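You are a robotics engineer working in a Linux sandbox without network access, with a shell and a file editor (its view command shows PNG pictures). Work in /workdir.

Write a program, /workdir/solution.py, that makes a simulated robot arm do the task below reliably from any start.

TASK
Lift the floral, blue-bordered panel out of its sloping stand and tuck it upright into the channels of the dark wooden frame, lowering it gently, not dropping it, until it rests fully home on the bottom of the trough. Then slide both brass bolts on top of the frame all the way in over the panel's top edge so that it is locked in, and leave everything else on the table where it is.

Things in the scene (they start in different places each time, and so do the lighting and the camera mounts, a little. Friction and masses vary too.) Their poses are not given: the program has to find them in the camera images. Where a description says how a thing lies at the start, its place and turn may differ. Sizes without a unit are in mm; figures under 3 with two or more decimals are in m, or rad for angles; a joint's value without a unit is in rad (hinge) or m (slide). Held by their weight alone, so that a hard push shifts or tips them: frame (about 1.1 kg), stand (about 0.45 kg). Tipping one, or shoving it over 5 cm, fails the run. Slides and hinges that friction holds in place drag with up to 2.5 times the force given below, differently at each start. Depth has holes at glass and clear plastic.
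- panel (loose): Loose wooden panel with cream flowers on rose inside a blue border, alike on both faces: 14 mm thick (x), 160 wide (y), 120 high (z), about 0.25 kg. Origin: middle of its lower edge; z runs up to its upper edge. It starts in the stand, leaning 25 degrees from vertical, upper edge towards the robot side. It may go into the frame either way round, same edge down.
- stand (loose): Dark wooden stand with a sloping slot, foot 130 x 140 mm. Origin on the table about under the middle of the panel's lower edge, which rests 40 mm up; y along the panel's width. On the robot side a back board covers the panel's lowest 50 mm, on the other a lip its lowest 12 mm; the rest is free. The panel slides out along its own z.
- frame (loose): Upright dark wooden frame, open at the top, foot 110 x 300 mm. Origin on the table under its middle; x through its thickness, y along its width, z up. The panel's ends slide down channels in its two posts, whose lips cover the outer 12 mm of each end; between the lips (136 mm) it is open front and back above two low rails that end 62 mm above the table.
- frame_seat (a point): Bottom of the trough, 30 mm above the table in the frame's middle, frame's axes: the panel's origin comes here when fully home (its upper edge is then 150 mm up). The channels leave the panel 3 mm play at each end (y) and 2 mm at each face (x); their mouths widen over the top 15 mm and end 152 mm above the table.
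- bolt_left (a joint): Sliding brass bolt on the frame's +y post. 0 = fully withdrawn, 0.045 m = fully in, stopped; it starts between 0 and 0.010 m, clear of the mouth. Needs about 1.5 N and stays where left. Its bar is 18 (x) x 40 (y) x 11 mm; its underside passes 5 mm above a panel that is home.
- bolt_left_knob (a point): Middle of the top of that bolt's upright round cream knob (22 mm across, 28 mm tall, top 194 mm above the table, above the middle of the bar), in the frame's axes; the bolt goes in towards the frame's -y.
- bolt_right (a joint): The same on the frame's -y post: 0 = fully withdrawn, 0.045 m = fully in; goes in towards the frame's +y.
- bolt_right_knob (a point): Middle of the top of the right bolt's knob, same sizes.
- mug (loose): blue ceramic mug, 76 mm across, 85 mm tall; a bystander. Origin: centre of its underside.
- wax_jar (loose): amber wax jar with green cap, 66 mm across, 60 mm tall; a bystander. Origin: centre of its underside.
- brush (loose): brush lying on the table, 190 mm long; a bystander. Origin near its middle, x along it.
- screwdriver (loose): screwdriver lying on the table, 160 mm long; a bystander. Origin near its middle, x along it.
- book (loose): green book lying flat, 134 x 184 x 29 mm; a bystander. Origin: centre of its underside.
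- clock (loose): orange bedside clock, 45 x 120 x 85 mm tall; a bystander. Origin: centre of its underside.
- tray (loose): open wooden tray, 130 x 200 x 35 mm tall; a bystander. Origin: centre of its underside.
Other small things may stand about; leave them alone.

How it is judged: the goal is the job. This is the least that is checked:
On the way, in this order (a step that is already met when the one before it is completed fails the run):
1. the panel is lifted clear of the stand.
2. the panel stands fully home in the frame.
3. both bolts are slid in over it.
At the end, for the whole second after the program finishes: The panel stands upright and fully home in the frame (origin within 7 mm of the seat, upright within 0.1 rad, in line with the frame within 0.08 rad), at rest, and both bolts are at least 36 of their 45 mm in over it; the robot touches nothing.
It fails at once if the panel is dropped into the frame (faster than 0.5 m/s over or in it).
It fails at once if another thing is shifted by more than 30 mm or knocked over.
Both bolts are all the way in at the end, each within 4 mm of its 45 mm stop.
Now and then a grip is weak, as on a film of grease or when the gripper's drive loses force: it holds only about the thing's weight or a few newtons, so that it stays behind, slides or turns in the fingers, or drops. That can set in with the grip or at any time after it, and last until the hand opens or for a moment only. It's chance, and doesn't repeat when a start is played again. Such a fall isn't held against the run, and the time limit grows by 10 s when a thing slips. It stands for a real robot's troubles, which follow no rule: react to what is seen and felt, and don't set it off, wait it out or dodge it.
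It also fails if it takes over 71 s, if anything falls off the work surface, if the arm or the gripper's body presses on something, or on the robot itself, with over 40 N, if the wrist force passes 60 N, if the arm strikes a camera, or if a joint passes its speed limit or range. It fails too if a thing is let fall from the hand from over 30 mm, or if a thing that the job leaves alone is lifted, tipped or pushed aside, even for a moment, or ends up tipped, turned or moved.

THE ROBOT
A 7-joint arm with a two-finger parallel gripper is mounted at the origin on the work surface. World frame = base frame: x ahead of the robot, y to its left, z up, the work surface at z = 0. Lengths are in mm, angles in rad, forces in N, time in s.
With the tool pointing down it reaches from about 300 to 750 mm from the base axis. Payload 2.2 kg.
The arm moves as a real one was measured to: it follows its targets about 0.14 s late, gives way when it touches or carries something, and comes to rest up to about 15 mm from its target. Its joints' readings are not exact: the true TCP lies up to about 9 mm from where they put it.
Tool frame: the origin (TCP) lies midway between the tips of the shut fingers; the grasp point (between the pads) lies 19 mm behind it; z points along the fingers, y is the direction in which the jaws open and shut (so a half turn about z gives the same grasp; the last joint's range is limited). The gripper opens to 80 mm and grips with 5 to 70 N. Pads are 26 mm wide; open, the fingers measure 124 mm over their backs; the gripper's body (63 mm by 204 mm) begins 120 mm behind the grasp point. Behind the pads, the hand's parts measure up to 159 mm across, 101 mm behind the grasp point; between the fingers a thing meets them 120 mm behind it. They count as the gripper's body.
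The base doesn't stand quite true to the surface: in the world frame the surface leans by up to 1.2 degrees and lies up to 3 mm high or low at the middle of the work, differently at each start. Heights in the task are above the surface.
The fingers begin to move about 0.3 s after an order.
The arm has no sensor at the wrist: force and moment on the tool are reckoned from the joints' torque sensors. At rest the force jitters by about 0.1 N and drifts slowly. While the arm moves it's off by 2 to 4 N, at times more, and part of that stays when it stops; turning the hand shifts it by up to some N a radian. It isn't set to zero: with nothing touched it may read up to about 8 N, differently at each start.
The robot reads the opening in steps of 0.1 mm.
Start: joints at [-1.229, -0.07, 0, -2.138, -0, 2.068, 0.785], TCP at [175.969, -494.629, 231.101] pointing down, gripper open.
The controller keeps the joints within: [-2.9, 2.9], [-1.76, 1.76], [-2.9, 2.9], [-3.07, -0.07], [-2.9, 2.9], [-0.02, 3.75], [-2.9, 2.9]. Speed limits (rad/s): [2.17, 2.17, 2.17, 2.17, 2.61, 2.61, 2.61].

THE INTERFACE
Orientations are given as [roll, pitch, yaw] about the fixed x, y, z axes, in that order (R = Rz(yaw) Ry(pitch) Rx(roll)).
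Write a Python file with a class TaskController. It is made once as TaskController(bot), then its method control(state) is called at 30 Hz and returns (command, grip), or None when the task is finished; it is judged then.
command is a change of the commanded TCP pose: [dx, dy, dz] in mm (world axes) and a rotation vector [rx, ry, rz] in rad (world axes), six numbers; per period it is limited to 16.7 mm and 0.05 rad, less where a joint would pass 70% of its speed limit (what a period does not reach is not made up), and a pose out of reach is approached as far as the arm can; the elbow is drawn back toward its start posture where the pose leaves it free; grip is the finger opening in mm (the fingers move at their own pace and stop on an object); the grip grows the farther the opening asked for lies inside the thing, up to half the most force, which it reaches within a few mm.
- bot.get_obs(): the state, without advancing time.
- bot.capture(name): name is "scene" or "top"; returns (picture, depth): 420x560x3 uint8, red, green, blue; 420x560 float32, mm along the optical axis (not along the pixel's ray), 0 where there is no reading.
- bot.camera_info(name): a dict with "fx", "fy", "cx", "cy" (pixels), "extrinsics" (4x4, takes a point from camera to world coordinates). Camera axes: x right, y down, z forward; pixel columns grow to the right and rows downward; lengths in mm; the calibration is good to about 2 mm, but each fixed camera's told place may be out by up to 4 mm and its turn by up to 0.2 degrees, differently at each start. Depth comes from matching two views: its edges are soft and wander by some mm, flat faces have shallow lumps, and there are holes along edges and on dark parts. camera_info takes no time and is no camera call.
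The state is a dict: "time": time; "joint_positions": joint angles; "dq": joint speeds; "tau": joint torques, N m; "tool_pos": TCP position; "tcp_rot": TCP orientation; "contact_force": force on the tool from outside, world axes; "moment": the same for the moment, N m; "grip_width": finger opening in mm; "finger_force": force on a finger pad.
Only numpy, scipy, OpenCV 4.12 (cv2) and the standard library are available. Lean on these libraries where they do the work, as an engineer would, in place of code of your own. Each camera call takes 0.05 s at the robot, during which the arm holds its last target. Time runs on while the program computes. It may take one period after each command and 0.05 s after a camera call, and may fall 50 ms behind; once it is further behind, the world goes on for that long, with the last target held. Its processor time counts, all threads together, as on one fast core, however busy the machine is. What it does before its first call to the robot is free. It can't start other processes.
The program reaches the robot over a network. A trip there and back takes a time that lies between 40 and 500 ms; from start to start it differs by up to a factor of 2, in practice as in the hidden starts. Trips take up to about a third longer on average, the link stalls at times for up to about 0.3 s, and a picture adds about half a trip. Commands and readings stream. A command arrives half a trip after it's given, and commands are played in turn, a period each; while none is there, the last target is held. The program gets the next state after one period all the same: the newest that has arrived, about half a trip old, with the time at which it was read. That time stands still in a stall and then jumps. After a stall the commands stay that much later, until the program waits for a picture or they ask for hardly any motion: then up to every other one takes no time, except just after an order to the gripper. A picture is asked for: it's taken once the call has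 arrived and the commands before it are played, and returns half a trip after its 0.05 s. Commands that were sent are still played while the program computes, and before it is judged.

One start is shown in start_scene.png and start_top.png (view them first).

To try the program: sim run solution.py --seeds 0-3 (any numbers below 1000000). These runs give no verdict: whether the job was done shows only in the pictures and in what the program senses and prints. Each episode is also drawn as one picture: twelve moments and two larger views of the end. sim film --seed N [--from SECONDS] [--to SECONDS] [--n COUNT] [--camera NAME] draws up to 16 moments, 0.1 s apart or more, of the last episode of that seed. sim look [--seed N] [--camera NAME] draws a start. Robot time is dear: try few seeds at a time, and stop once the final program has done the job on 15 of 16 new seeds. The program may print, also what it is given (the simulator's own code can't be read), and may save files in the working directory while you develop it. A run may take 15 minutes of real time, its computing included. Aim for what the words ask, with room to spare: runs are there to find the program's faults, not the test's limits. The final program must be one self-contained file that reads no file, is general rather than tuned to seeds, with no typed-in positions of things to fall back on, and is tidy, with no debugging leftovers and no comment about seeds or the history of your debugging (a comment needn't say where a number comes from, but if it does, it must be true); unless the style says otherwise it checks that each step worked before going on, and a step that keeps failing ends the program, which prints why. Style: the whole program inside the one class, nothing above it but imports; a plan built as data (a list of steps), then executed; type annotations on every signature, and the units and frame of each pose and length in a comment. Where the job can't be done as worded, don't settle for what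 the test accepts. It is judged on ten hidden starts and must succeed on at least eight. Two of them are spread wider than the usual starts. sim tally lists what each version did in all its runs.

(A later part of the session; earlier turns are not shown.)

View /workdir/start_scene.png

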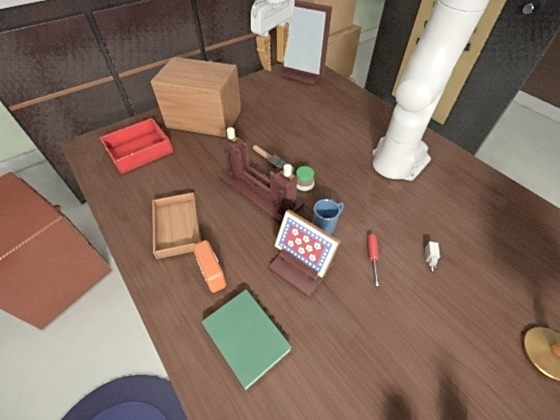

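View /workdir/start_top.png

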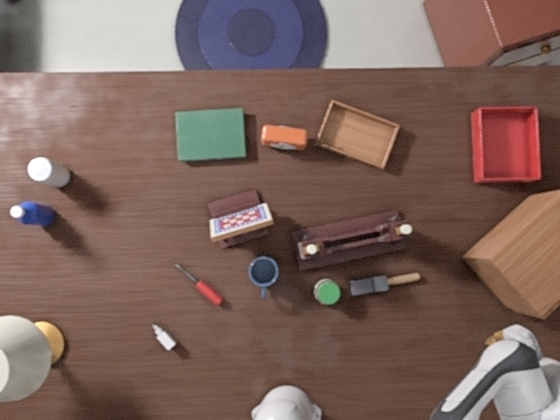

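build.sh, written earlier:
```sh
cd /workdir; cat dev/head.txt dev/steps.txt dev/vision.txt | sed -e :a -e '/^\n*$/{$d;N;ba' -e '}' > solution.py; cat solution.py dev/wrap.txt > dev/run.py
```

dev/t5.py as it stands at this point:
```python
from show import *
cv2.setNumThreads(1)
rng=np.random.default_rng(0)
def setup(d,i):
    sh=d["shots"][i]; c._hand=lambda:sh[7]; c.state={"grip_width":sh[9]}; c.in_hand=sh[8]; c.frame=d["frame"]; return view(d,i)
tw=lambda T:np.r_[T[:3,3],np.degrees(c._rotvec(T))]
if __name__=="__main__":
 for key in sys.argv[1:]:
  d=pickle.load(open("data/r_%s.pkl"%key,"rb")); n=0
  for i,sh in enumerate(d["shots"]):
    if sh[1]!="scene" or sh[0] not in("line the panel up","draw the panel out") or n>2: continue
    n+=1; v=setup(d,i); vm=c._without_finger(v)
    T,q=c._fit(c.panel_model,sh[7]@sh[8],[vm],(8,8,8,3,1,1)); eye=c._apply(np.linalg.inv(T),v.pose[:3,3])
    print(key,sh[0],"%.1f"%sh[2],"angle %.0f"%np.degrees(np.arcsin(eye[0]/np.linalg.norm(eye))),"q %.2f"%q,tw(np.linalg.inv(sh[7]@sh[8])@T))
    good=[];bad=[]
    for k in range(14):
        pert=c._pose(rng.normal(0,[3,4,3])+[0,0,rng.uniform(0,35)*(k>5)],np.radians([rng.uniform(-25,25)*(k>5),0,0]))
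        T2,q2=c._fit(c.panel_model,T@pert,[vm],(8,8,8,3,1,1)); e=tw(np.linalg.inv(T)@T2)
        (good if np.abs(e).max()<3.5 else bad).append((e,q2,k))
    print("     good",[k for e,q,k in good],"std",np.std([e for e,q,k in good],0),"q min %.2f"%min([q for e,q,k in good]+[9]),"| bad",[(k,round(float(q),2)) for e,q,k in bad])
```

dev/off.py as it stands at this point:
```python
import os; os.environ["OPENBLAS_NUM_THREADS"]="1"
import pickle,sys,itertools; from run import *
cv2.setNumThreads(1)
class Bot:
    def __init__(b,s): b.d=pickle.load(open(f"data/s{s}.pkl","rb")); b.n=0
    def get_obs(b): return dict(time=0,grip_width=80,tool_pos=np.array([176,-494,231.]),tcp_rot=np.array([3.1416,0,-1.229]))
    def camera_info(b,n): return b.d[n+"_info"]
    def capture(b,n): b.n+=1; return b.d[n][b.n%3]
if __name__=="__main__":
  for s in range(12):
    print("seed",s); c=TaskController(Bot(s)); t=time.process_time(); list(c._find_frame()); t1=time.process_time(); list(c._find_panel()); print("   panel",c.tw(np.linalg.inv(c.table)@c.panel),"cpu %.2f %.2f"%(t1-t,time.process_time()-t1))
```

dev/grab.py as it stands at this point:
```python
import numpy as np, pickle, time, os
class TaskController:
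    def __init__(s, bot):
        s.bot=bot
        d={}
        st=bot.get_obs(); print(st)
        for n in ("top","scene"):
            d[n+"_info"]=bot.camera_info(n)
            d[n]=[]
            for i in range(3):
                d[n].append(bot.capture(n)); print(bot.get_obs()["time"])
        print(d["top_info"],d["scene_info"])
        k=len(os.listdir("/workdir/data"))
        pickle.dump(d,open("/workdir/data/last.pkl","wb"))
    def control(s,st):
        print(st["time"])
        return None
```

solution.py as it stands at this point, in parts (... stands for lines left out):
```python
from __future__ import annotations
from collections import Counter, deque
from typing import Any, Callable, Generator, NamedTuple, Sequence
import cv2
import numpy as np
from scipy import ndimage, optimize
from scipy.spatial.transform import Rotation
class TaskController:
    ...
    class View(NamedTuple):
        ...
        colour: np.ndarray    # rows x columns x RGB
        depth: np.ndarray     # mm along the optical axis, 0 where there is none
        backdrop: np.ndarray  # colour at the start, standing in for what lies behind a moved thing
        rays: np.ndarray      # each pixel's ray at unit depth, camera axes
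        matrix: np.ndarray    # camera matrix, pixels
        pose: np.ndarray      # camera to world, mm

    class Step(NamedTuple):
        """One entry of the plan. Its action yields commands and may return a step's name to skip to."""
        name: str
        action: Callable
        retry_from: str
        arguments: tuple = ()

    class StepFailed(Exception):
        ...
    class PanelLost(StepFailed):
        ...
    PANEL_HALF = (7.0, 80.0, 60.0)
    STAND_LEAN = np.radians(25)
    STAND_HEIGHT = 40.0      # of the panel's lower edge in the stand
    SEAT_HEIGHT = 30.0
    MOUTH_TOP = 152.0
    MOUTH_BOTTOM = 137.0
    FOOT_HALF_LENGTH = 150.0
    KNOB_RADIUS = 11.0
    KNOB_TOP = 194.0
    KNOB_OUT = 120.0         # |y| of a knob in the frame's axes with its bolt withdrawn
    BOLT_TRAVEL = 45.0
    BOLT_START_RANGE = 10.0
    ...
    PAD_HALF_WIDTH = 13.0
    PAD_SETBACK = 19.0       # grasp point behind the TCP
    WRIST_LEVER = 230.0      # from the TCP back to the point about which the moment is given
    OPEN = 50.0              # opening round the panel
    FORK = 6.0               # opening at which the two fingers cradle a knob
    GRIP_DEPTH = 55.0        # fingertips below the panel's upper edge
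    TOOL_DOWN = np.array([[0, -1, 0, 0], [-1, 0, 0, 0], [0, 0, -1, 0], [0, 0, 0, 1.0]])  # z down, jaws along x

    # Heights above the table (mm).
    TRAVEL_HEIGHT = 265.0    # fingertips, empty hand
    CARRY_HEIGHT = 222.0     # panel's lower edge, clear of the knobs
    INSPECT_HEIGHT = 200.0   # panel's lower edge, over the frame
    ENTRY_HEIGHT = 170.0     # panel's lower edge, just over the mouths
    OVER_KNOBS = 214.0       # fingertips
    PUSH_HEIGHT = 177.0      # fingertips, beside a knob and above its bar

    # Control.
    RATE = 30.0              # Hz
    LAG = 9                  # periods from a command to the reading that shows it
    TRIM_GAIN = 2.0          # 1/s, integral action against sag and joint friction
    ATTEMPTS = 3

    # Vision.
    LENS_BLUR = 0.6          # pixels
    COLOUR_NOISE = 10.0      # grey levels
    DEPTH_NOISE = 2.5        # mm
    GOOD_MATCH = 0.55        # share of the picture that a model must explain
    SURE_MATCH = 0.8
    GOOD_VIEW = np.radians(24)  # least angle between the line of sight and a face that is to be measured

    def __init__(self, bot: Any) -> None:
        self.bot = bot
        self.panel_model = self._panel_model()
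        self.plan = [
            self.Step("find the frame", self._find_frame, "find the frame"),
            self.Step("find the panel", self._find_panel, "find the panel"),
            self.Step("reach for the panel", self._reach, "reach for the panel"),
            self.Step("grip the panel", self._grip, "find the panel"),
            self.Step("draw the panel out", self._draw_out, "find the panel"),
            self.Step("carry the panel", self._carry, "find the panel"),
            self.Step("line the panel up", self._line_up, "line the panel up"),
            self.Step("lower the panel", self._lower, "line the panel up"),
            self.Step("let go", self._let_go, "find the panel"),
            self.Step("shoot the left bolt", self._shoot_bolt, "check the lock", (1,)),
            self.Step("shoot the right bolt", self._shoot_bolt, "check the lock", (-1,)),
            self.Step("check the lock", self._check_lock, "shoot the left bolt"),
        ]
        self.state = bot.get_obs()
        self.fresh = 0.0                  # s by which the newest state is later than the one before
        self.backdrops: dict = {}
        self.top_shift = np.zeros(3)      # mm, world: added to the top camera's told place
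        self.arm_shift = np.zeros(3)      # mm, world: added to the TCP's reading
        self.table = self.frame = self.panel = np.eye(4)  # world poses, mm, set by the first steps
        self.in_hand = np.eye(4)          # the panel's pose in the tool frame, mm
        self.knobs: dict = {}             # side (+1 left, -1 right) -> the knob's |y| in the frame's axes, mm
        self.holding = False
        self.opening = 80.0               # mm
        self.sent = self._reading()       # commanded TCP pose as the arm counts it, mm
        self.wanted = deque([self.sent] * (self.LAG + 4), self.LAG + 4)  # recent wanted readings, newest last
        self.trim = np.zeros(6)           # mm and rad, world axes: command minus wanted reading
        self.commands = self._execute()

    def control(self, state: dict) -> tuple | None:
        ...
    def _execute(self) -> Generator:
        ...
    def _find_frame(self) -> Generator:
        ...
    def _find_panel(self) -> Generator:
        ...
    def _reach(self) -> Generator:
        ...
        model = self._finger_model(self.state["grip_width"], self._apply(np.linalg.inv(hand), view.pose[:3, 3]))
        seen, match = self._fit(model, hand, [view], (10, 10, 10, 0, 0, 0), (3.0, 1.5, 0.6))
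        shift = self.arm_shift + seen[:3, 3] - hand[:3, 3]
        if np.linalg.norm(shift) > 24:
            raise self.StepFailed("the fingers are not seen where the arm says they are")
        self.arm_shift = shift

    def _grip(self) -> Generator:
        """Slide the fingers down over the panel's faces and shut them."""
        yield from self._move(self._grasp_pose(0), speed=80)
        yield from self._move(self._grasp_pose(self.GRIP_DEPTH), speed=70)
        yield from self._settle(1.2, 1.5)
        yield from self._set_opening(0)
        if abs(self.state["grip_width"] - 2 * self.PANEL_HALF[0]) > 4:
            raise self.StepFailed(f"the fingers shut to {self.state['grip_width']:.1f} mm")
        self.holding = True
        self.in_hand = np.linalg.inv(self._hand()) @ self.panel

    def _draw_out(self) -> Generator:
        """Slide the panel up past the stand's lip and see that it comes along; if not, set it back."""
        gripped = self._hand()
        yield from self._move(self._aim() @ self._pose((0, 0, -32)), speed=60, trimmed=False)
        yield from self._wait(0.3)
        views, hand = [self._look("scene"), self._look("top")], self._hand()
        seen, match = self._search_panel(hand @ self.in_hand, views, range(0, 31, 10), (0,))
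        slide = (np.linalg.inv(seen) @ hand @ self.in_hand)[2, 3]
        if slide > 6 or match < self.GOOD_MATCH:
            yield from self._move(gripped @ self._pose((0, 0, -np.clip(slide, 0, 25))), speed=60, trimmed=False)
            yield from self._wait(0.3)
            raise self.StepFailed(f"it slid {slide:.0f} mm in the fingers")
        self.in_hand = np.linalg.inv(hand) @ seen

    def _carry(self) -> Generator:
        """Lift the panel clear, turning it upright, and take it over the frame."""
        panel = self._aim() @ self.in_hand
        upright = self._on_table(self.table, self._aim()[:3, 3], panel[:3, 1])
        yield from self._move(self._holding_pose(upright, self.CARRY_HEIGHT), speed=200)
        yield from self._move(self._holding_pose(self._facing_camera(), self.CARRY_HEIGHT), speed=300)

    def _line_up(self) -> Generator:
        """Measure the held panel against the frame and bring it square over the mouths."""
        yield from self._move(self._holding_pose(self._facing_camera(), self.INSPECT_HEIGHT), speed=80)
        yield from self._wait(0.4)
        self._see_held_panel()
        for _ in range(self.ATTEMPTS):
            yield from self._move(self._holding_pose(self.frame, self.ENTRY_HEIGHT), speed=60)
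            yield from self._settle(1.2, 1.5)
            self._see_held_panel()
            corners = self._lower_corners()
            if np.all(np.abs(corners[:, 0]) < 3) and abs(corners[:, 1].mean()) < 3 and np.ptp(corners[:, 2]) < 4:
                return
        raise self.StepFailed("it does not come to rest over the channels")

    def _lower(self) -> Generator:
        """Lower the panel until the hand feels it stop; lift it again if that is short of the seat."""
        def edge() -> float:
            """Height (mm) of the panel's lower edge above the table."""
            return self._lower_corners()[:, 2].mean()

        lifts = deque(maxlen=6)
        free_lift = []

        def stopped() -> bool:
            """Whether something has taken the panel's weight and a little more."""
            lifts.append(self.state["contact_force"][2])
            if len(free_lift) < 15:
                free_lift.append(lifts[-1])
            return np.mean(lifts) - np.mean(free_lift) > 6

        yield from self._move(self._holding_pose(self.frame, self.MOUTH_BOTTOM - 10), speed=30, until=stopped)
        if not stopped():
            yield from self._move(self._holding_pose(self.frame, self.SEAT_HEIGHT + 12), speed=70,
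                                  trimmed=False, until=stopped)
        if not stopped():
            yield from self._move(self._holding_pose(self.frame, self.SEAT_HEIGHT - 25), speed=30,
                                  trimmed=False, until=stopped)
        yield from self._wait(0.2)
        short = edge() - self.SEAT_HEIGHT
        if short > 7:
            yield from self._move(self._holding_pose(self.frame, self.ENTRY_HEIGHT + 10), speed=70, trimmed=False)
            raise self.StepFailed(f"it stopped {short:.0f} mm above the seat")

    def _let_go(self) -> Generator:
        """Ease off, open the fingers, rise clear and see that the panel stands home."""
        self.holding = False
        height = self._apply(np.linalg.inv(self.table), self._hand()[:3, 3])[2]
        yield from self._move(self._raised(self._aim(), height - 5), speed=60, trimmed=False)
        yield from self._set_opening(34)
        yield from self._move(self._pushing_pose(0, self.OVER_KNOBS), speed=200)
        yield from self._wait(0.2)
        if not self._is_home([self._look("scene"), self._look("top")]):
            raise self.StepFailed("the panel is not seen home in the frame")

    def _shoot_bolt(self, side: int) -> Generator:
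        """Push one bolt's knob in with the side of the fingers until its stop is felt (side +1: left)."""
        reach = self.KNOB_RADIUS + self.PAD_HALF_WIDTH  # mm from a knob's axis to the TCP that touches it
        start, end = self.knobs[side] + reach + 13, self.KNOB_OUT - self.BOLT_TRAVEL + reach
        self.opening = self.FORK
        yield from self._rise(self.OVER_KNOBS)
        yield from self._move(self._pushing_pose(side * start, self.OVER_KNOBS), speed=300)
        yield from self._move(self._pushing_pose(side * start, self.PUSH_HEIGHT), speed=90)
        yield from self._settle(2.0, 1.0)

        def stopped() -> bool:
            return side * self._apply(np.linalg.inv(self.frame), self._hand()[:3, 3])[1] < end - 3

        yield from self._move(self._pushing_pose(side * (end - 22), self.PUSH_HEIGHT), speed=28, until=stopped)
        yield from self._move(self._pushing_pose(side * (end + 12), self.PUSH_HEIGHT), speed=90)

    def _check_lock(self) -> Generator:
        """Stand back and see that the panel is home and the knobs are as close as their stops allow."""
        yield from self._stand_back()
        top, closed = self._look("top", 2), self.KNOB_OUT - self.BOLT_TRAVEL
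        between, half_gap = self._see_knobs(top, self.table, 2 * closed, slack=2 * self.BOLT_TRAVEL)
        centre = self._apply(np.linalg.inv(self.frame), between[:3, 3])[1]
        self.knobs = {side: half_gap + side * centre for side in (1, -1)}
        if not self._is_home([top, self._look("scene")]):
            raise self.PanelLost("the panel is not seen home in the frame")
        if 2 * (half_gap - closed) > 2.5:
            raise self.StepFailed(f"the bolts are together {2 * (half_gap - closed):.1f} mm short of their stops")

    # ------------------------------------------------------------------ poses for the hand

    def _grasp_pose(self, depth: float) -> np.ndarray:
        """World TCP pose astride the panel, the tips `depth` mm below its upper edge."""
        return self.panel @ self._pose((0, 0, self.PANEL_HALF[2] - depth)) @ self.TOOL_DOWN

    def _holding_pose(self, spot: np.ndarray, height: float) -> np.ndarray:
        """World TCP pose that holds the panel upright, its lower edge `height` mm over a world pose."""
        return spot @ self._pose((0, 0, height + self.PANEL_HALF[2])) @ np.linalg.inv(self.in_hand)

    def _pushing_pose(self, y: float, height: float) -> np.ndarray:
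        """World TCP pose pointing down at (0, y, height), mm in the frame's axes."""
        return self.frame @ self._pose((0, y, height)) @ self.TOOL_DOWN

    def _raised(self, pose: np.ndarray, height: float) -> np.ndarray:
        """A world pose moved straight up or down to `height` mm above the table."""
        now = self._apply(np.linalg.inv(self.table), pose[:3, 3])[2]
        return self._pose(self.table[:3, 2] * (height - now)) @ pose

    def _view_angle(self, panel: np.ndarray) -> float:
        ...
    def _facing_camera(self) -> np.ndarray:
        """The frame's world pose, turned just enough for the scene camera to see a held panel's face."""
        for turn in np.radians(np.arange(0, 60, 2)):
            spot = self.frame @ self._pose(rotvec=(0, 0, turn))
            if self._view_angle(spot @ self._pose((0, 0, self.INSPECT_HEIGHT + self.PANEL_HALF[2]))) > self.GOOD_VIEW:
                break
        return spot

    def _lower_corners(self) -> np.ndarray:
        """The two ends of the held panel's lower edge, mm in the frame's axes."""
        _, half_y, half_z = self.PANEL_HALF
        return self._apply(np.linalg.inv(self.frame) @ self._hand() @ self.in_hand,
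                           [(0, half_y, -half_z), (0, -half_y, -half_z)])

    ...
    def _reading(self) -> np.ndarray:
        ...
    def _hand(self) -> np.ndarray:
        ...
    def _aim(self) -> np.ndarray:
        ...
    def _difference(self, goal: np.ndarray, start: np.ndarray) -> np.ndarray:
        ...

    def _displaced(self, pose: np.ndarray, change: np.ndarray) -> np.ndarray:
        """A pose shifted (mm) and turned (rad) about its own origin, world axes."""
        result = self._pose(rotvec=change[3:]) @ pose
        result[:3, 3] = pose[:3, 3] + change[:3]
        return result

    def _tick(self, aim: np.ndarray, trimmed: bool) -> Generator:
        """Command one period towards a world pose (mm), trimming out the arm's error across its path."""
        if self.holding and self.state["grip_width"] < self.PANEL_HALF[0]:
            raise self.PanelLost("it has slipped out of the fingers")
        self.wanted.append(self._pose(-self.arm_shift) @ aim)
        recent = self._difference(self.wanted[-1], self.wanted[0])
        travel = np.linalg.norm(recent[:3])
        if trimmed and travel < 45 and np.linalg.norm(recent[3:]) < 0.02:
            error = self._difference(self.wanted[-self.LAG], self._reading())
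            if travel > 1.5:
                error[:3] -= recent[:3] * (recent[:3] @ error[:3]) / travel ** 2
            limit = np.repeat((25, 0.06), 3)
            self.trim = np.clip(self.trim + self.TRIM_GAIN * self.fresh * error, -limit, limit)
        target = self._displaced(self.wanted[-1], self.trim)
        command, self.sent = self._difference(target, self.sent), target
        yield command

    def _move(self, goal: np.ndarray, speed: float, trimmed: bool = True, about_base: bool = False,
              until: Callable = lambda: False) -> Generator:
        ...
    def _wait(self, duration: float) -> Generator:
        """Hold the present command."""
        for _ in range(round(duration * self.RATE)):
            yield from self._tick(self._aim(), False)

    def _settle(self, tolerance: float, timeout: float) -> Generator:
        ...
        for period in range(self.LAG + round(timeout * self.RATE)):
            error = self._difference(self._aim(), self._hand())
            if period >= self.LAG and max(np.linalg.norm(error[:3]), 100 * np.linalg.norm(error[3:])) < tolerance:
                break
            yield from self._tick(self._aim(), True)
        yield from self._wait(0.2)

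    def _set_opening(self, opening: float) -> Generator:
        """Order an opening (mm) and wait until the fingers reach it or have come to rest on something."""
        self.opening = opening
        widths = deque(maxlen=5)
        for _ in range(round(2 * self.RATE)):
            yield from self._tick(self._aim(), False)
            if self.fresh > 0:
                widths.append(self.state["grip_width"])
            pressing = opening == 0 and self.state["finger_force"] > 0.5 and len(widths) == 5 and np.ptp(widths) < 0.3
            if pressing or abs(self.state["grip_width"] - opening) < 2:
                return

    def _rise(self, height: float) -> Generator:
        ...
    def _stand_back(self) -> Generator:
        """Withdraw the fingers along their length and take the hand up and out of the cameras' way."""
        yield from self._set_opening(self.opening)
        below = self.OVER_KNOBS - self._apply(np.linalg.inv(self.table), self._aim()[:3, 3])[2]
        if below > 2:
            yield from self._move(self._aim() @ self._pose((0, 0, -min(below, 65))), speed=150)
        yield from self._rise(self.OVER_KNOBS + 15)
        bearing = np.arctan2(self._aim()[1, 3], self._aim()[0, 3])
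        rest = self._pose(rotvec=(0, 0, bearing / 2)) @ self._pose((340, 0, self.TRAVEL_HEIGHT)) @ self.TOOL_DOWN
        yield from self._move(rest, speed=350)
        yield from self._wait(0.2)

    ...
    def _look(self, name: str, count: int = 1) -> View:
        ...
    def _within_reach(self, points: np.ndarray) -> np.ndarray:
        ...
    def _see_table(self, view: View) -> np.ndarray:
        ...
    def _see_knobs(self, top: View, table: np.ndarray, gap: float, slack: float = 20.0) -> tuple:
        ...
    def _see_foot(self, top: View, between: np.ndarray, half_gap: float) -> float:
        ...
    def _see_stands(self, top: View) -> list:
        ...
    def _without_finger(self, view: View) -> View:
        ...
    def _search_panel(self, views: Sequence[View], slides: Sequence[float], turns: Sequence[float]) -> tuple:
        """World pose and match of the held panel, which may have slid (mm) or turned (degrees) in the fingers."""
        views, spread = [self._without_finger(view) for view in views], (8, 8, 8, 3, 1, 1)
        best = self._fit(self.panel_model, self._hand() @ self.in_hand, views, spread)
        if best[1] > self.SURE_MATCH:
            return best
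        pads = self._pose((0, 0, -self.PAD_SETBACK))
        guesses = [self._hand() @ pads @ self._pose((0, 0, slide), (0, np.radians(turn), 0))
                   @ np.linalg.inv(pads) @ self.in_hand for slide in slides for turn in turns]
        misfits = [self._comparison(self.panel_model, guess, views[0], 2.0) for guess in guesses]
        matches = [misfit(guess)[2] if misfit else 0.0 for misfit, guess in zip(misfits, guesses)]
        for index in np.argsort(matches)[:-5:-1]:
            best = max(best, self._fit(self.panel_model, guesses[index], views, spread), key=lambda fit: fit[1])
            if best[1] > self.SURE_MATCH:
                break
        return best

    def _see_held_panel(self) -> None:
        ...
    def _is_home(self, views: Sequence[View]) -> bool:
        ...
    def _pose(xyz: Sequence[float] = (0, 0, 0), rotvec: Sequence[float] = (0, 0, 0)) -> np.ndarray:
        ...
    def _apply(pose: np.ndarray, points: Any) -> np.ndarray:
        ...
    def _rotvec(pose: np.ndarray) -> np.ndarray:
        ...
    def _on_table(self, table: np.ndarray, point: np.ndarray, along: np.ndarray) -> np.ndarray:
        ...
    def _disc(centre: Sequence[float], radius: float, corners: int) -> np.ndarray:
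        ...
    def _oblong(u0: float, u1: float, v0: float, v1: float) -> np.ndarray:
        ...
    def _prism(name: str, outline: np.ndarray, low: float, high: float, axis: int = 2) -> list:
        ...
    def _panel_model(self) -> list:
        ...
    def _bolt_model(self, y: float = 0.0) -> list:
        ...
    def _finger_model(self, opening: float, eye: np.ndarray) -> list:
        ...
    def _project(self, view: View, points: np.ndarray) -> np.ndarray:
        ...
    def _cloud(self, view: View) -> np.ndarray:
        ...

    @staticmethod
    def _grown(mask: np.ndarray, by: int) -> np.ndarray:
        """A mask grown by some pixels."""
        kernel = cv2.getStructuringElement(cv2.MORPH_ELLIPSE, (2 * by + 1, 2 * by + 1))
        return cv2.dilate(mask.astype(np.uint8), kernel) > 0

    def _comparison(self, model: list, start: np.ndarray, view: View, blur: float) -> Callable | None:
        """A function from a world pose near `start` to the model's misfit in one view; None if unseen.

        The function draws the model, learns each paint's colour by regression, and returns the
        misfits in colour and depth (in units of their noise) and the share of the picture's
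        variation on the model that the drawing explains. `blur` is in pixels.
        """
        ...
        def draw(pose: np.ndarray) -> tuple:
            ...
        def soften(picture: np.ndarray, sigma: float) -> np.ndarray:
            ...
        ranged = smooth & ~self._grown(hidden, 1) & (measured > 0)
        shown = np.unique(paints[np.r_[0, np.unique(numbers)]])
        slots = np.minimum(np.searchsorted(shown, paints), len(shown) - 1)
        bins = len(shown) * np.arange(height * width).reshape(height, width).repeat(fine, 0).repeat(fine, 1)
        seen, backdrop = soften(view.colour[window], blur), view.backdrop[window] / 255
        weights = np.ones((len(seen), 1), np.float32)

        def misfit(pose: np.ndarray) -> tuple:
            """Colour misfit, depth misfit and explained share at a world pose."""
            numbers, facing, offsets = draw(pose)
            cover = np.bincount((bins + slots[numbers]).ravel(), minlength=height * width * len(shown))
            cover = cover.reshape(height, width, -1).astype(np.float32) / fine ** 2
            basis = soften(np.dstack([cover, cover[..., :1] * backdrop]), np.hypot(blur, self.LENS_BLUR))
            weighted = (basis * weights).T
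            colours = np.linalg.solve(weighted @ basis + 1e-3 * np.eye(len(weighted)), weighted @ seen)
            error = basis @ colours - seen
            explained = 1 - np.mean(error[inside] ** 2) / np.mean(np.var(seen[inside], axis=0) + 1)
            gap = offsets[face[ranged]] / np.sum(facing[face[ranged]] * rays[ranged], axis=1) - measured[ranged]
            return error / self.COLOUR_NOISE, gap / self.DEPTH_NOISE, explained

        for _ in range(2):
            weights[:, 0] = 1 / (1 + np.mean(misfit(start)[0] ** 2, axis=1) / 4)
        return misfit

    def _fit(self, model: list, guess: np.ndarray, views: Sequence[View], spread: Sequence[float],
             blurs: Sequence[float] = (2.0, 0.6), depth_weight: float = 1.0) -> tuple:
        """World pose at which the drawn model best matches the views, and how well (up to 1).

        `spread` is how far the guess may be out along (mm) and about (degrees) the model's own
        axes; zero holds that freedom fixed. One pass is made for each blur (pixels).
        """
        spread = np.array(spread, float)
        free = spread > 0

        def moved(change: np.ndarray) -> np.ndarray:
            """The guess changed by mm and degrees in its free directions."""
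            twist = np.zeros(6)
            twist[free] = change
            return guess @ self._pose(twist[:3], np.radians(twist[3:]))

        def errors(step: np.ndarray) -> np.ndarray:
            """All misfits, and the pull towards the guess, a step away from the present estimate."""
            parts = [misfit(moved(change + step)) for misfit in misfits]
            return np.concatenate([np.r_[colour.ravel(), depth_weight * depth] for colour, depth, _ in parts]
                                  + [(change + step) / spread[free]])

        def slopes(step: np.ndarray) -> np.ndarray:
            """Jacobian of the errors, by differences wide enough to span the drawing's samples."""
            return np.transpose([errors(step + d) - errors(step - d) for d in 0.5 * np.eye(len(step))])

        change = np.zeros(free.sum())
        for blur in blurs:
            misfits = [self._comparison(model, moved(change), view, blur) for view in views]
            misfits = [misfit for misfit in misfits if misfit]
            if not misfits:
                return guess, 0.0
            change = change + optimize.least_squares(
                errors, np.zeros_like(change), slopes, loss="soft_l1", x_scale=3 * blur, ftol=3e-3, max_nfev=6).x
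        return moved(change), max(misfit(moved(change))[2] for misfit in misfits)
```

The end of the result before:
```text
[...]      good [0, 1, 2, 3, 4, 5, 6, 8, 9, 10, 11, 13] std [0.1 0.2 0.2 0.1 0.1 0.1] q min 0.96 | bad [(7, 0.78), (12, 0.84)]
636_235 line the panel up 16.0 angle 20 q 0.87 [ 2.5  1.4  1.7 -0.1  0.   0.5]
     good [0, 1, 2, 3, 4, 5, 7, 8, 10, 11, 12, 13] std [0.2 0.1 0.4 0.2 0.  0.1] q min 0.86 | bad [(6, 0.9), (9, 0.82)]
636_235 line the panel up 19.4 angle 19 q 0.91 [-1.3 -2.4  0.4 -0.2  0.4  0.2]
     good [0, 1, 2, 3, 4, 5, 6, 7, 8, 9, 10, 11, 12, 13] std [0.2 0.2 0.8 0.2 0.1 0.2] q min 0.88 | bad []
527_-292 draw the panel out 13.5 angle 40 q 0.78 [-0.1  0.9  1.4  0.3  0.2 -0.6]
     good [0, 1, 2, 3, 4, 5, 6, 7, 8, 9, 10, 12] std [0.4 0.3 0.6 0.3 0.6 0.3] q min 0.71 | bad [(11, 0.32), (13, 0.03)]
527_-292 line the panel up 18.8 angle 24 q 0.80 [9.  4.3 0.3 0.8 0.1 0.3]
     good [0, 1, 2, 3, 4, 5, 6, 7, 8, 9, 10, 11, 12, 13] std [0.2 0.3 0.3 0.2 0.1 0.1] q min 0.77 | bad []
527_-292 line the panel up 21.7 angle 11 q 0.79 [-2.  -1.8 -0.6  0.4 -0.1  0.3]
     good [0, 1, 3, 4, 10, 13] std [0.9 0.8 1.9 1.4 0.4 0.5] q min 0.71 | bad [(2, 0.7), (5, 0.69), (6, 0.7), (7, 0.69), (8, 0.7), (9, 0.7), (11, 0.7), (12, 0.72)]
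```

```bash
cd /workdir; sed -i 's/\[(k,round(float(q),2)) for e,q,k in bad\]/[(k,round(float(q),2),str(e.round())) for e,q,k in bad]/' dev/t5.py; python3 dev/t5.py 636_235 | grep bad; python3 - <<'E'
s=open("dev/vision.txt").read()
s=s.replace('''            explained = 1 - np.mean(error[inside] ** 2) / np.mean(np.var(seen[inside], axis=0) + 1)
''','''            explained = 1 - np.mean(error[inside] ** 2) / np.mean(np.var(seen[inside], axis=0) + 1)
            if self.DETAIL:
                img = np.zeros((height, width, 3), np.float32); m = np.zeros((height, width), np.float32); m[compared] = inside
                hp = []
                for a in (seen, seen + error):
                    img[compared] = a * inside[:, None]
                    hp.append((a - soften(img, 1 + blur) / (soften(m, 1 + blur)[:, None] + 1e-6))[inside].ravel())
                explained = np.corrcoef(*hp)[0, 1]
''')
open("/tmp/vision2.txt","w").write(s)
E
cp dev/run.py /tmp/run_keep.py; (cat dev/head.txt; echo "    DETAIL=True"; cat dev/steps.txt /tmp/vision2.txt dev/wrap.txt) > dev/run.py;  python3 dev/t5.py 636_235 527_-292; cp /tmp/run_keep.py dev/run.py
```

```text
     good [0, 1, 2, 3, 4, 5, 6, 8, 9, 10, 11, 13] std [0.1 0.2 0.2 0.1 0.1 0.1] q min 0.96 | bad [(7, 0.78, '[-2. -8.  0.  1. -1. -3.]'), (12, 0.84, '[-2. -5. -1.  1. -0. -2.]')]
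     good [0, 1, 2, 3, 4, 5, 7, 8, 10, 11, 12, 13] std [0.2 0.1 0.4 0.2 0.  0.1] q min 0.86 | bad [(6, 0.9, '[-3.  0. -4.  0.  1.  2.]'), (9, 0.82, '[-1.  2. -4. -3. -0.  1.]')]
     good [0, 1, 2, 3, 4, 5, 6, 7, 8, 9, 10, 11, 12, 13] std [0.2 0.2 0.8 0.2 0.1 0.2] q min 0.88 | bad []
636_235 draw the panel out 10.8 angle 38 q 0.94 [4.  1.6 0.5 0.4 0.8 0.4]
     good [0, 1, 2, 3, 4, 5, 6, 8, 9, 10, 11, 13] std [0.1 0.2 0.2 0.1 0.1 0.1] q min 0.93 | bad [(7, 0.68, '[-2. -8.  0.  1. -1. -3.]'), (12, 0.74, '[-2. -5. -1.  1. -0. -2.]')]
636_235 line the panel up 16.0 angle 20 q 0.86 [ 2.5  1.4  1.7 -0.1  0.   0.5]
     good [0, 1, 2, 3, 4, 5, 7, 8, 10, 11, 12, 13] std [0.2 0.1 0.4 0.2 0.  0.1] q min 0.84 | bad [(6, 0.74, '[-3.  0. -4.  0.  1.  2.]'), (9, 0.72, '[-1.  2. -4. -3. -0.  1.]')]
636_235 line the panel up 19.4 angle 19 q 0.91 [-1.3 -2.4  0.4 -0.2  0.4  0.2]
     good [0, 1, 2, 3, 4, 5, 6, 7, 8, 9, 10, 11, 12, 13] std [0.2 0.2 0.8 0.2 0.1 0.2] q min 0.88 | bad []
527_-292 draw the panel out 13.5 angle 40 q 0.88 [-0.1  0.9  1.4  0.3  0.2 -0.6]
     good [0, 1, 2, 3, 4, 5, 6, 7, 8, 9, 10, 12] std [0.4 0.3 0.6 0.3 0.6 0.3] q min 0.77 | bad [(11, 0.24, '[  0.  -3.   7. -12.   0.   0.]'), (13, 0.07, '[-4. -8. 20. 36. -8. -0.]')]
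527_-292 line the panel up 18.8 angle 24 q 0.86 [9.  4.3 0.3 0.8 0.1 0.3]
     good [0, 1, 2, 3, 4, 5, 6, 7, 8, 9, 10, 11, 12, 13] std [0.2 0.3 0.3 0.2 0.1 0.1] q min 0.82 | bad []
527_-292 line the panel up 21.7 angle 11 q 0.78 [-2.  -1.8 -0.6  0.4 -0.1  0.3]
     good [0, 1, 3, 4, 10, 13] std [0.9 0.8 1.9 1.4 0.4 0.5] q min 0.67 | bad [(2, 0.63, '[-3.  1. -8.  5. -1. -2.]'), (5, 0.6, '[-2. -1. -5.  3. -1. -1.]'), (6, 0.62, '[-4.  2. -8. 11. -2. -3.]'), (7, 0.59, '[-3. -1.  1.  5. -1. -1.]'), (8, 0.59, '[-2. -3.  1.  6. -1. -1.]'), (9, 0.66, '[-3. -0. -8.  5. -1. -2.]'), (11, 0.63, '[-2. -2. -5.  4. -1. -1.]'), (12, 0.66, '[-3. -3. -2.  8. -2. -2.]')]
```

```bash
cd /workdir; python3 - <<'E'
def sub(s,a,b,new):
    i=s.index(a); j=s.index(b,i); return s[:i]+new+s[j:]
def rep(s,a,b):
    assert a in s,a; return s.replace(a,b)
s=open("dev/vision.txt").read()
s=sub(s,"    def _comparison","        fine = 4",'''    def _comparison(self, model: list, start: np.ndarray, view: View, blur: float) -> Comparison | None:
        """Set a model up for comparison with one view near the world pose `start`; None if it is unseen.

        The model is drawn, and each paint's colour is learnt from the picture by regression, so
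        the lighting need not be known. Both are blurred by `blur` pixels before they are compared.
        """
''')
s=sub(s,"        def misfit(pose","    def _fit(",'''        def misfit(pose: np.ndarray) -> tuple:
            """Colour and depth errors, in units of their noise, at a world pose."""
            numbers, facing, offsets = draw(pose)
            cover = np.bincount((bins + slots[numbers]).ravel(), minlength=height * width * len(shown))
            cover = cover.reshape(height, width, -1).astype(np.float32) / fine ** 2
            basis = soften(np.dstack([cover, cover[..., :1] * backdrop]), np.hypot(blur, self.LENS_BLUR))
            weighted = (basis * weights).T
            colours = np.linalg.solve(weighted @ basis + 1e-3 * np.eye(len(weighted)), weighted @ seen)
            drawn = offsets[face[ranged]] / np.sum(facing[face[ranged]] * rays[ranged], axis=1)
            return (basis @ colours - seen) / self.COLOUR_NOISE, (drawn - measured[ranged]) / self.DEPTH_NOISE

        def detail(colours: np.ndarray) -> np.ndarray:
            """Compared colours on the model, less their local mean."""
            picture = np.zeros((height, width, 4), np.float32)
            picture[compared] = np.c_[colours, np.ones(len(colours))] * inside[:, None]
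            local = soften(picture, 1 + blur)[inside]
            return (colours[inside] - local[:, :3] / local[:, 3:]).ravel()

        def match(pose: np.ndarray) -> float:
            """Correlation between the detail drawn at a world pose and the detail seen."""
            real, drawn = detail(seen), detail(seen + self.COLOUR_NOISE * misfit(pose)[0])
            return real @ drawn / (np.linalg.norm(real) * np.linalg.norm(drawn) + 1)

        for _ in range(2):
            weights[:, 0] = 1 / (1 + np.mean(misfit(start)[0] ** 2, axis=1) / 4)
        return self.Comparison(misfit, match)

''')
s=rep(s,"One pass is made for each blur (pixels).","One pass is made for each blur (pixels), and the last\n        is repeated while it still moves the model.")
s=rep(s,"parts = [misfit(moved(change + step)) for misfit in misfits]","parts = [comparison.misfit(moved(change + step)) for comparison in comparisons]")
s=rep(s,"for colour, depth, _ in parts]","for colour, depth in parts]")
s=s[:s.index("        change = np.zeros(free.sum())")]+'''        change = np.zeros(free.sum())
        for passes, blur in enumerate([*blurs, blurs[-1], blurs[-1]], 1):
            comparisons = list(filter(None, (self._comparison(model, moved(change), view, blur) for view in views)))
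            if not comparisons:
                return guess, 0.0
            update = optimize.least_squares(errors, np.zeros_like(change), slopes, loss="soft_l1",
                                            x_scale=3 * blur, ftol=1e-3, max_nfev=6).x
            change = change + update
            if passes >= len(blurs) and np.abs(update).max() < 0.7:
                break
        return moved(change), max(comparison.match(moved(change)) for comparison in comparisons)
'''
open("dev/vision.txt","w").write(s)

s=open("dev/head.txt").read()
s=rep(s,"    class Step(NamedTuple)",'''    class Comparison(NamedTuple):
        """Two functions of a model's world pose: its errors in one view, and how well it matches (up to 1)."""
        misfit: Callable
        match: Callable

    class Step(NamedTuple)''')
s=sub(s,"    GOOD_MATCH =","\n    def __init__",'''    GOOD_MATCH = 0.5         # correlation with the picture below which a model counts as not seen
    SURE_MATCH = 0.75        # and above which no other pose is tried
    GOOD_VIEW = 20.0         # pixels across the panel's face, foreshortened, needed to measure it
''')
s=rep(s,"    TRIM_GAIN = 2.0          # 1/s, integral action against sag and joint friction\n","    TRIM_GAIN = 2.2          # 1/s, integral action against sag and joint friction\n    GIVE_GAIN = 3.0          # mm/s per N, at which the hand gives way to a sideways force\n    FIRM_GRIP = 12.0         # N on a pad, less than a sound grip gives\n")
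s=rep(s,"ENTRY_HEIGHT = 170.0","ENTRY_HEIGHT = 175.0")
s=rep(s,"        self.commands = self._execute()","        self.free_force = np.zeros(3)     # N, world axes: the sideways force that is read with nothing touched\n        self.commands = self._execute()")
open("dev/head.txt","w").write(s)

s=open("dev/steps.txt").read()
s=rep(s,'''        misfits = [self._comparison(self.panel_model, guess, views[0], 2.0) for guess in guesses]
        matches = [misfit(guess)[2] if misfit else 0.0 for misfit, guess in zip(misfits, guesses)]''','''        comparisons = [self._comparison(self.panel_model, guess, views[0], 2.0) for guess in guesses]
        matches = [comparison.match(guess) if comparison else 0.0 for comparison, guess in zip(comparisons, guesses)]''')
s=sub(s,"    def _grip(self)","    def _check_lock",'''    def _grip(self) -> Generator:
        """Slide the fingers down over the panel's faces and shut them."""
        yield from self._move(self._grasp_pose(0), speed=80)
        yield from self._move(self._grasp_pose(self.GRIP_DEPTH), speed=70)
        yield from self._settle(1.5, 1.2)
        yield from self._set_opening(0)
        width, force = self.state["grip_width"], self.state["finger_force"]
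        if abs(width - 2 * self.PANEL_HALF[0]) > 4 or force < self.FIRM_GRIP:
            raise self.StepFailed(f"the fingers shut to {width:.1f} mm with {force:.0f} N")
        self.holding = True
        self.in_hand = np.linalg.inv(self._hand()) @ self.panel

    def _draw_out(self) -> Generator:
        """Slide the panel up past the stand's lip and see that it comes along; if not, set it back."""
        gripped = self._aim()
        yield from self._move(gripped @ self._pose((0, 0, -32)), speed=50)
        yield from self._wait(0.3)
        seen, match = self._search_panel([self._look("scene"), self._look("top")], range(0, 31, 10), (0,))
        slide, force = (np.linalg.inv(seen) @ self._hand() @ self.in_hand)[2, 3], self.state["finger_force"]
        if slide > 8 or match < self.GOOD_MATCH or force < self.FIRM_GRIP:
            yield from self._move(gripped @ self._pose((0, 0, -np.clip(slide, 0, 25))), speed=60)
            yield from self._wait(0.3)
            raise self.StepFailed(f"it slid {slide:.0f} mm in a grip of {force:.0f} N")
        self.in_hand = np.linalg.inv(self._hand()) @ seen

    def _carry(self) -> Generator:
        """Lift the panel clear, turning it upright, and take it over the frame."""
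        panel = self._aim() @ self.in_hand
        upright = self._on_table(self.table, self._aim()[:3, 3], panel[:3, 1])
        yield from self._move(self._holding_pose(upright, self.CARRY_HEIGHT), speed=200)
        yield from self._move(self._holding_pose(self._facing_camera(), self.CARRY_HEIGHT), speed=300)

    def _line_up(self) -> Generator:
        """Measure the held panel against the frame and bring it square over the mouths."""
        yield from self._move(self._holding_pose(self._facing_camera(), self.INSPECT_HEIGHT), speed=80)
        yield from self._wait(0.4)
        self._see_held_panel()
        for _ in range(self.ATTEMPTS):
            yield from self._move(self._holding_pose(self.frame, self.ENTRY_HEIGHT), speed=60)
            yield from self._settle(2.0, 1.5)
            if self._face_width(self._hand() @ self.in_hand) > 0.8 * self.GOOD_VIEW:
                self._see_held_panel()
            corners = self._lower_corners()
            if np.all(np.abs(corners[:, 0]) < 4) and abs(corners[:, 1].mean()) < 4 and np.ptp(corners[:, 2]) < 5:
                return
        raise self.StepFailed("it does not come to rest over the channels")

    def _lower(self) -> Generator:
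        """Lower the panel until the hand feels it stop; lift it again if that is short of the seat."""
        lifts = []  # N, upward force on the hand in each period

        def stopped() -> bool:
            """Whether something has taken the panel's weight and a little more."""
            lifts.append(self.state["contact_force"][2])
            return np.median(lifts[-7:]) - np.mean(lifts[:25]) > 5.5

        yield from self._move(self._holding_pose(self.frame, self.ENTRY_HEIGHT), speed=60)
        self.free_force = self._side_force()
        for height, speed, give in ((self.MOUTH_BOTTOM - 10, 27, None), (self.SEAT_HEIGHT + 10, 70, (1, 1, 0)),
                                    (self.SEAT_HEIGHT - 20, 30, (1, 1, 0))):
            if (yield from self._move(self._holding_pose(self.frame, height), speed, give=give, until=stopped)):
                break
        yield from self._wait(0.2)
        short = self._lower_corners()[:, 2].mean() - self.SEAT_HEIGHT
        if short > 7:
            yield from self._move(self._holding_pose(self.frame, self.ENTRY_HEIGHT + 10), speed=90, give=(1, 1, 0))
            raise self.StepFailed(f"it stopped {short:.0f} mm above the seat")

    def _let_go(self) -> Generator:
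        """Ease off, open the fingers, rise clear and see that the panel stands home."""
        self.holding = False
        yield from self._move(self._raised(self._aim(), self._height(self._hand()) - 6), speed=60, give=(1, 1, 0))
        yield from self._set_opening(40)
        yield from self._move(self._pushing_pose(0, self.OVER_KNOBS), speed=200)
        yield from self._wait(0.2)
        if not self._is_home([self._without_finger(self._look(name)) for name in ("scene", "top")]):
            raise self.StepFailed("the panel is not seen home in the frame")

    def _shoot_bolt(self, side: int) -> Generator:
        """Push one bolt's knob in with the side of the fingers until its stop is felt (side +1: left).

        The frame slides almost as easily as the bolt, so the fingertips bear down on the bolt's bar
        meanwhile. Places are |y| of the TCP in the frame's axes.
        """
        pushes = []  # N, against the push, in each period

        def place() -> float:
            """Where the TCP is (mm)."""
            return side * self._apply(np.linalg.inv(self.frame), self._hand()[:3, 3])[1]

        def resisted(level: float) -> bool:
            """Whether the force against the push has passed a level (N)."""
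            pushes.append(side * (self._side_force() - self.free_force) @ self.frame[:3, 1])
            return len(pushes) >= 3 and np.median(pushes[-3:]) > level

        contact = self.knobs[side] + self.KNOB_RADIUS + self.PAD_HALF_WIDTH
        self.opening = self.FORK
        yield from self._rise(self.OVER_KNOBS)
        yield from self._move(self._pushing_pose(side * (contact + 14), self.OVER_KNOBS), speed=300)
        yield from self._move(self._pushing_pose(side * (contact + 14), self.PUSH_HEIGHT), speed=70)
        yield from self._settle(2.5, 1.0)
        self.free_force = self._side_force()
        if not (yield from self._move(self._pushing_pose(side * (contact - 26), self.PUSH_HEIGHT), speed=22,
                                      until=lambda: resisted(1.0))):
            raise self.StepFailed("the knob was not felt")
        end = place() - (self.knobs[side] - self.KNOB_OUT + self.BOLT_TRAVEL)
        bearing = self.PUSH_HEIGHT - 20
        yield from self._move(self._raised(self._aim(), bearing), speed=70, give=(1, 0, 0))
        if place() > end + 12:
            yield from self._move(self._pushing_pose(side * (end + 4), bearing), speed=35, give=(1, 0, 0),
                                  until=lambda: resisted(12.0))
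        drag = np.median(pushes[-12:])
        yield from self._move(self._pushing_pose(side * (end - 20), bearing), speed=14, give=(1, 0, 0),
                              until=lambda: resisted(drag + 1.8) or place() < end - 4)
        yield from self._move(self._pushing_pose(side * (end + 8), self.PUSH_HEIGHT + 5), speed=120)

''')
s=sub(s,"    def _raised(","    def _lower_corners",'''    def _height(self, pose: np.ndarray) -> float:
        """Height (mm) of a world pose above the table."""
        return self._apply(np.linalg.inv(self.table), pose[:3, 3])[2]

    def _raised(self, pose: np.ndarray, height: float) -> np.ndarray:
        """A world pose moved straight up or down to `height` mm above the table."""
        return self._pose(self.table[:3, 2] * (height - self._height(pose))) @ pose

    def _face_width(self, panel: np.ndarray) -> float:
        """Pixels that the scene camera has across the outer face of a panel at a world pose (mm)."""
        info = self.bot.camera_info("scene")
        eye = self._apply(np.linalg.inv(panel), info["extrinsics"][:3, 3])
        return info["fx"] * 2 * np.mean(self.PANEL_HALF[1:]) * eye[0] / (eye @ eye)

    def _facing_camera(self) -> np.ndarray:
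        """The frame's world pose, turned just enough for the scene camera to see a held panel's face."""
        spots = [self.frame @ self._pose(rotvec=(0, 0, turn)) for turn in np.radians(np.arange(0, 60, 3))]
        centre = self._pose((0, 0, self.INSPECT_HEIGHT + self.PANEL_HALF[2]))
        return max(spots, key=lambda spot: min(self._face_width(spot @ centre), self.GOOD_VIEW))

''')
s=sub(s,"    def _tick(","    def _set_opening",'''    def _side_force(self) -> np.ndarray:
        """Force (N, world axes) across the fingertips, from the moment, which is steadier than the force read."""
        return np.cross(self.state["moment"], self._reading()[:3, 2]) * 1000 / self.WRIST_LEVER

    def _tick(self, aim: np.ndarray, trimmed: bool = False) -> Generator:
        """Command one period towards a world pose (mm), if asked trimming out the error across the path."""
        if self.holding and self.state["grip_width"] < self.PANEL_HALF[0]:
            raise self.PanelLost("it has slipped out of the fingers")
        self.wanted.append(self._pose(-self.arm_shift) @ aim)
        recent = self._difference(self.wanted[-1], self.wanted[0])
        travel = np.linalg.norm(recent[:3])
        if trimmed and travel < 45 and np.linalg.norm(recent[3:]) < 0.04:
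            error = self._difference(self.wanted[-self.LAG], self._reading())
            if travel > 1.5:
                error[:3] -= recent[:3] * (recent[:3] @ error[:3]) / travel ** 2
            self.trim += self.TRIM_GAIN * self.fresh * error
        self.trim = np.clip(self.trim, -self.TRIM_LIMIT, self.TRIM_LIMIT)
        target = self._displaced(self.wanted[-1], self.trim)
        command, self.sent = self._difference(target, self.sent), target
        yield command

    def _move(self, goal: np.ndarray, speed: float, about_base: bool = False, give: Sequence[int] | None = None,
              until: Callable = lambda: False) -> Generator:
        """Move to a world pose (mm) at up to `speed` mm/s, straight or in an arc about the base.

        Slow moves are trimmed onto their path. With `give` the hand instead yields to sideways
        forces along the marked axes of the frame. Returns whether `until` cut the move short.
        """
        start = self._aim()
        swing = np.arctan2(goal[1, 3], goal[0, 3]) - np.arctan2(start[1, 3], start[0, 3]) if about_base else 0.0
        change = self._difference(self._pose(rotvec=(0, 0, -swing)) @ goal, start)
        length = np.hypot(np.linalg.norm(change[:3]), swing * np.hypot(*start[:2, 3]))
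        cruise = max(length / speed, np.linalg.norm(change[3:]) / self.TURN_SPEED)
        ramp = np.hanning(int(min(5 + speed / 20, 20)))[1:-1]  # eases the start and the stop
        pace = np.convolve(np.ones(int(cruise * self.RATE) + 1), ramp)
        for share in np.cumsum(pace) / pace.sum():
            if until():
                return True
            if give:
                force = (self._side_force() - self.free_force) @ self.frame[:3, :3] * give
                self.trim[:3] += self.GIVE_GAIN * self.fresh * self.frame[:3, :3] @ (force - force.clip(-0.5, 0.5))
            aim = self._pose(rotvec=(0, 0, share * swing)) @ self._displaced(start, share * change)
            yield from self._tick(aim, trimmed=speed < 100 and not give)
        return False

    def _wait(self, duration: float) -> Generator:
        """Hold the present command."""
        for _ in range(round(duration * self.RATE)):
            yield from self._tick(self._aim())

    def _settle(self, tolerance: float, timeout: float) -> Generator:
        """Trim until the TCP is within `tolerance` mm of its aim, or for `timeout` s after the lag."""
        for period in range(self.LAG + round(timeout * self.RATE)):
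            error = self._difference(self._aim(), self._hand())
            if period >= self.LAG and max(np.linalg.norm(error[:3]), 100 * np.linalg.norm(error[3:])) < tolerance:
                break
            yield from self._tick(self._aim(), trimmed=True)
        yield from self._wait(0.2)

''')
s=s.replace("self._tick(self._aim(), False)","self._tick(self._aim())")
s=rep(s,"self.OVER_KNOBS - self._apply(np.linalg.inv(self.table), self._aim()[:3, 3])[2]","self.OVER_KNOBS - self._height(self._aim())")
open("dev/steps.txt","w").write(s)
s=open("dev/head.txt").read()
s=rep(s,"    GIVE_GAIN","    TRIM_LIMIT = np.repeat((25, 0.06), 3)  # mm and rad\n    TURN_SPEED = 0.7         # rad/s\n    GIVE_GAIN")
open("dev/head.txt","w").write(s)
s=open("dev/wrap.txt").read()
s=rep(s,'''("view %.0f"%np.degrees(s._view_angle(T)))''','''("view %.0f"%s._face_width(T))''')
s=rep(s,"    def control(s,st):",'''    def _lower(s):
        try: yield from Base._lower(s)
        finally: print("     lowered",s._lower_corners().ravel())
    def control(s,st):''')
open("dev/wrap.txt","w").write(s)
E
sh dev/build.sh; python3 dev/off.py | grep -v foot| cut -c1-70| head -24;  time sim run dev/run.py --seeds 2-3
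```

```text
seed 0
     knobs half gap 116.2 [539.2 -81.6   2.4   0.6   0.1 -12.3]
     fit panel q 0.89 [-0.4  4.7  0.  -0.  -0.  -2.3] cpu 0.24 view 17
   panel [477.9 308.9  94.4   6.5 -24.4  29.2] cpu 0.20 0.27
seed 1
     knobs half gap 114.2 [633.6 236.7  -2.9   0.2   0.9  11.5]
     fit panel q 0.92 [ 0.4 -1.5 -0.  -0.   0.   0.1] cpu 0.10 view 12
   panel [472.9 -83.7  94.4  -1.4 -25.   -6.3] cpu 0.29 0.13
seed 2
     knobs half gap 115.1 [ 536.7 -293.3   -4.4    0.8   -0.4  -10.2]
     fit panel q 0.89 [ 4.1 12.8  0.   0.   0.  -0.2] cpu 0.24 view 12
   panel [518.7 154.3  94.4  -2.4 -24.9 -11. ] cpu 0.17 0.27
seed 3
     knobs half gap 112.8 [618.2 143.4   1.6   0.2  -1.2   2.2]
     fit panel q 0.79 [ 1.9 -3.8 -0.  -0.  -0.   0.9] cpu 0.13 view -0
   panel [ 520.1 -180.5   94.4   -5.8  -24.5  -26.1] cpu 0.23 0.15
seed 4
     knobs half gap 110.7 [565.3 -48.4   3.9  -0.4   0.8 -10.7]
     fit panel q 0.83 [-1.2  1.8  0.   0.   0.   1.5] cpu 0.16 view 13
   panel [502.2 256.2  94.4  -3.3 -24.9 -14.8] cpu 0.18 0.19
seed 5
     knobs half gap 115.7 [489.3 -69.8  -9.4   1.    0.1 -12.3]
     fit panel q 0.91 [-1.2  7.7  0.  -0.  -0.   1.5] cpu 0.13 view 13
   panel [545.3 284.2  94.4  -1.4 -25.   -6.1] cpu 0.17 0.16
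seed 2: ran (35.38 s, 1.07 s of it while the program computed)
  peaks (forces smoothed over 0.04 s; joint_speed as a share of its limit): {'wrist_N': 8.14, 'joint_speed': 0.49}
  printed:
    0.0 > find the frame
         knobs half gap 115.1 [ 536.3 -293.4   -4.6    0.8   -0.3  -10.2]
         foot 1.5
    0.8 > find the panel
         fit panel q 0.90 [ 2.8 15.9  0.   0.  -0.   1.7] cpu 0.20 view 12
    1.3 > reach for the panel
         fit fin q 0.55 [-2.9  6.8  0.3 -0.   0.  -0. ] cpu 0.09 
    7.5 > grip the panel
    11.7 > draw the panel out
         fit panel q 0.89 [-1.3 -0.4 -0.2  0.2  0.  -0.4] cpu 0.21 view 34
    13.2 > carry the panel
    16.8 > line the panel up
         fit panel q 0.89 [ 9.8  5.6  1.2  0.8 -0.2  0. ] cpu 0.17 view 20
         corners [-23.9  87.6 196.3  33.5 -61.7 191.5] shift [ 3.3 10.9 -1.8] inhand [-2.  -0.4 -6.6  0.7 -0.  -0.2]
    20.9 > lower the panel
         lowered [ -2.2  77.8 169.1  -1.2 -82.2 170.7]
    23.1 s: could not lower the panel: it stopped 136 mm above the seat
    23.1 > line the panel up
         fit panel q 0.90 [-1.1 -1.9 -1.9  0.1 -0.  -0. ] cpu 0.11 view 20
         corners [-32.1  69.9 194.8  26.  -79.2 196.2] shift [ 2.6  8.9 -3.7] inhand [-2.  -0.4 -6.6  0.8 -0.1 -0.2]
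    26.5 > lower the panel
         lowered [  3.6  78.1 167.1   2.5 -81.9 167.9]
    28.6 s: could not lower the panel: it stopped 134 mm above the seat
    28.6 > line the panel up
         fit panel q 0.90 [ 0.2 -0.1  0.3 -0.2  0.5  0.2] cpu 0.16 view 19
         corners [-27.6  73.4 191.   27.6 -76.8 192.4] shift [ 3.   9.  -3.4] inhand [-2.2 -0.5 -6.6  0.5  0.4 -0. ]
    31.8 > lower the panel
         lowered [  3.3  80.9 168.2   3.4 -79.1 168.6]
    34.0 s: could not lower the panel: it stopped 134 mm above the seat
    Stopping: this step keeps failing.
    saved 522_-306
seed 3: ran (49.09 s, 2.33 s of it while the program computed)
  peaks (forces smoothed over 0.04 s; joint_speed as a share of its limit): {'wrist_N': 10.83, 'joint_speed': 0.62}
  printed:
    0.0 > find the frame
         knobs half gap 112.4 [618.3 143.7   1.7   0.2  -1.2   2.3]
         foot -0.5
    0.7 > find the panel
         fit panel q 0.76 [ 1.6 -1.3 -0.  -0.  -0.   1.6] cpu 0.08 view -0
    1.3 > reach for the panel
         fit fin q 0.49 [ 0.4  4.9  2.1 -0.  -0.  -0. ] cpu 0.12 
    6.7 > grip the panel
    10.8 > draw the panel out
         fit panel q 0.70 [ 0.9  0.7  1.4  0.2  0.9 -0.6] cpu 0.23 view 14
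         fit panel q 0.70 [ 0.9  0.7  1.4  0.2  0.9 -0.6] cpu 0.22 view 14
         fit panel q 0.70 [ 0.5  0.2  9.6  0.6  1.1 -0.9] cpu 0.27 view 14
         fit panel q 0.72 [-0.8 -3.6 16.4 -0.   2.1 -1.5] cpu 0.32 view 13
         fit panel q 0.73 [-1.4 -5.5 24.4 -0.6  2.6 -1.4] cpu 0.36 view 12
    12.4 > carry the panel
    16.6 > line the panel up
         fit panel q 0.82 [ 2.3  9.4  7.3  1.3 -1.9  1.9] cpu 0.22 view 24
         corners [  4.8  90.  193.4   9.1 -69.9 189.9] shift [-1.5  1.4 -4. ] inhand [-1.4  4.6 -2.   0.9  0.7  0.4]
         fit panel q 0.82 [ 0.  -0.3 -0.4  0.1 -0.2  0.1] cpu 0.17 view 22
         corners [  0.9  80.1 175.    1.1 -79.9 174.6] shift [-1.5  1.  -4.4] inhand [-1.3  4.6 -2.   1.1  0.5  0.5]
    20.4 > lower the panel
         lowered [  1.3  80.7  31.2   1.2 -79.3  31.3]
    25.5 > let go
         fit panel q 0.73 [ 0.2 -2.9 -1.2  0.  -0.   0. ] cpu 0.08 view 15
    28.3 > shoot the left bolt
    36.6 > shoot the right bolt
    44.3 > check the lock
         knobs half gap 75.3 [ 0.9 -1.6  0.   0.   0.  -0. ]
         fit panel q 0.54 [ 0.1 -1.9 -1.2  0.  -0.   0. ] cpu 0.09 view 15
    47.6 s: the panel is home and both bolts are in.
    saved 617_146
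seed 2 drawn, picture: /workdir/pics/film_19_2.png
seed 3 drawn, picture: /workdir/pics/film_19_3.png
2 run

real	0m49.203s
user	0m0.038s
sys	0m0.000s
```

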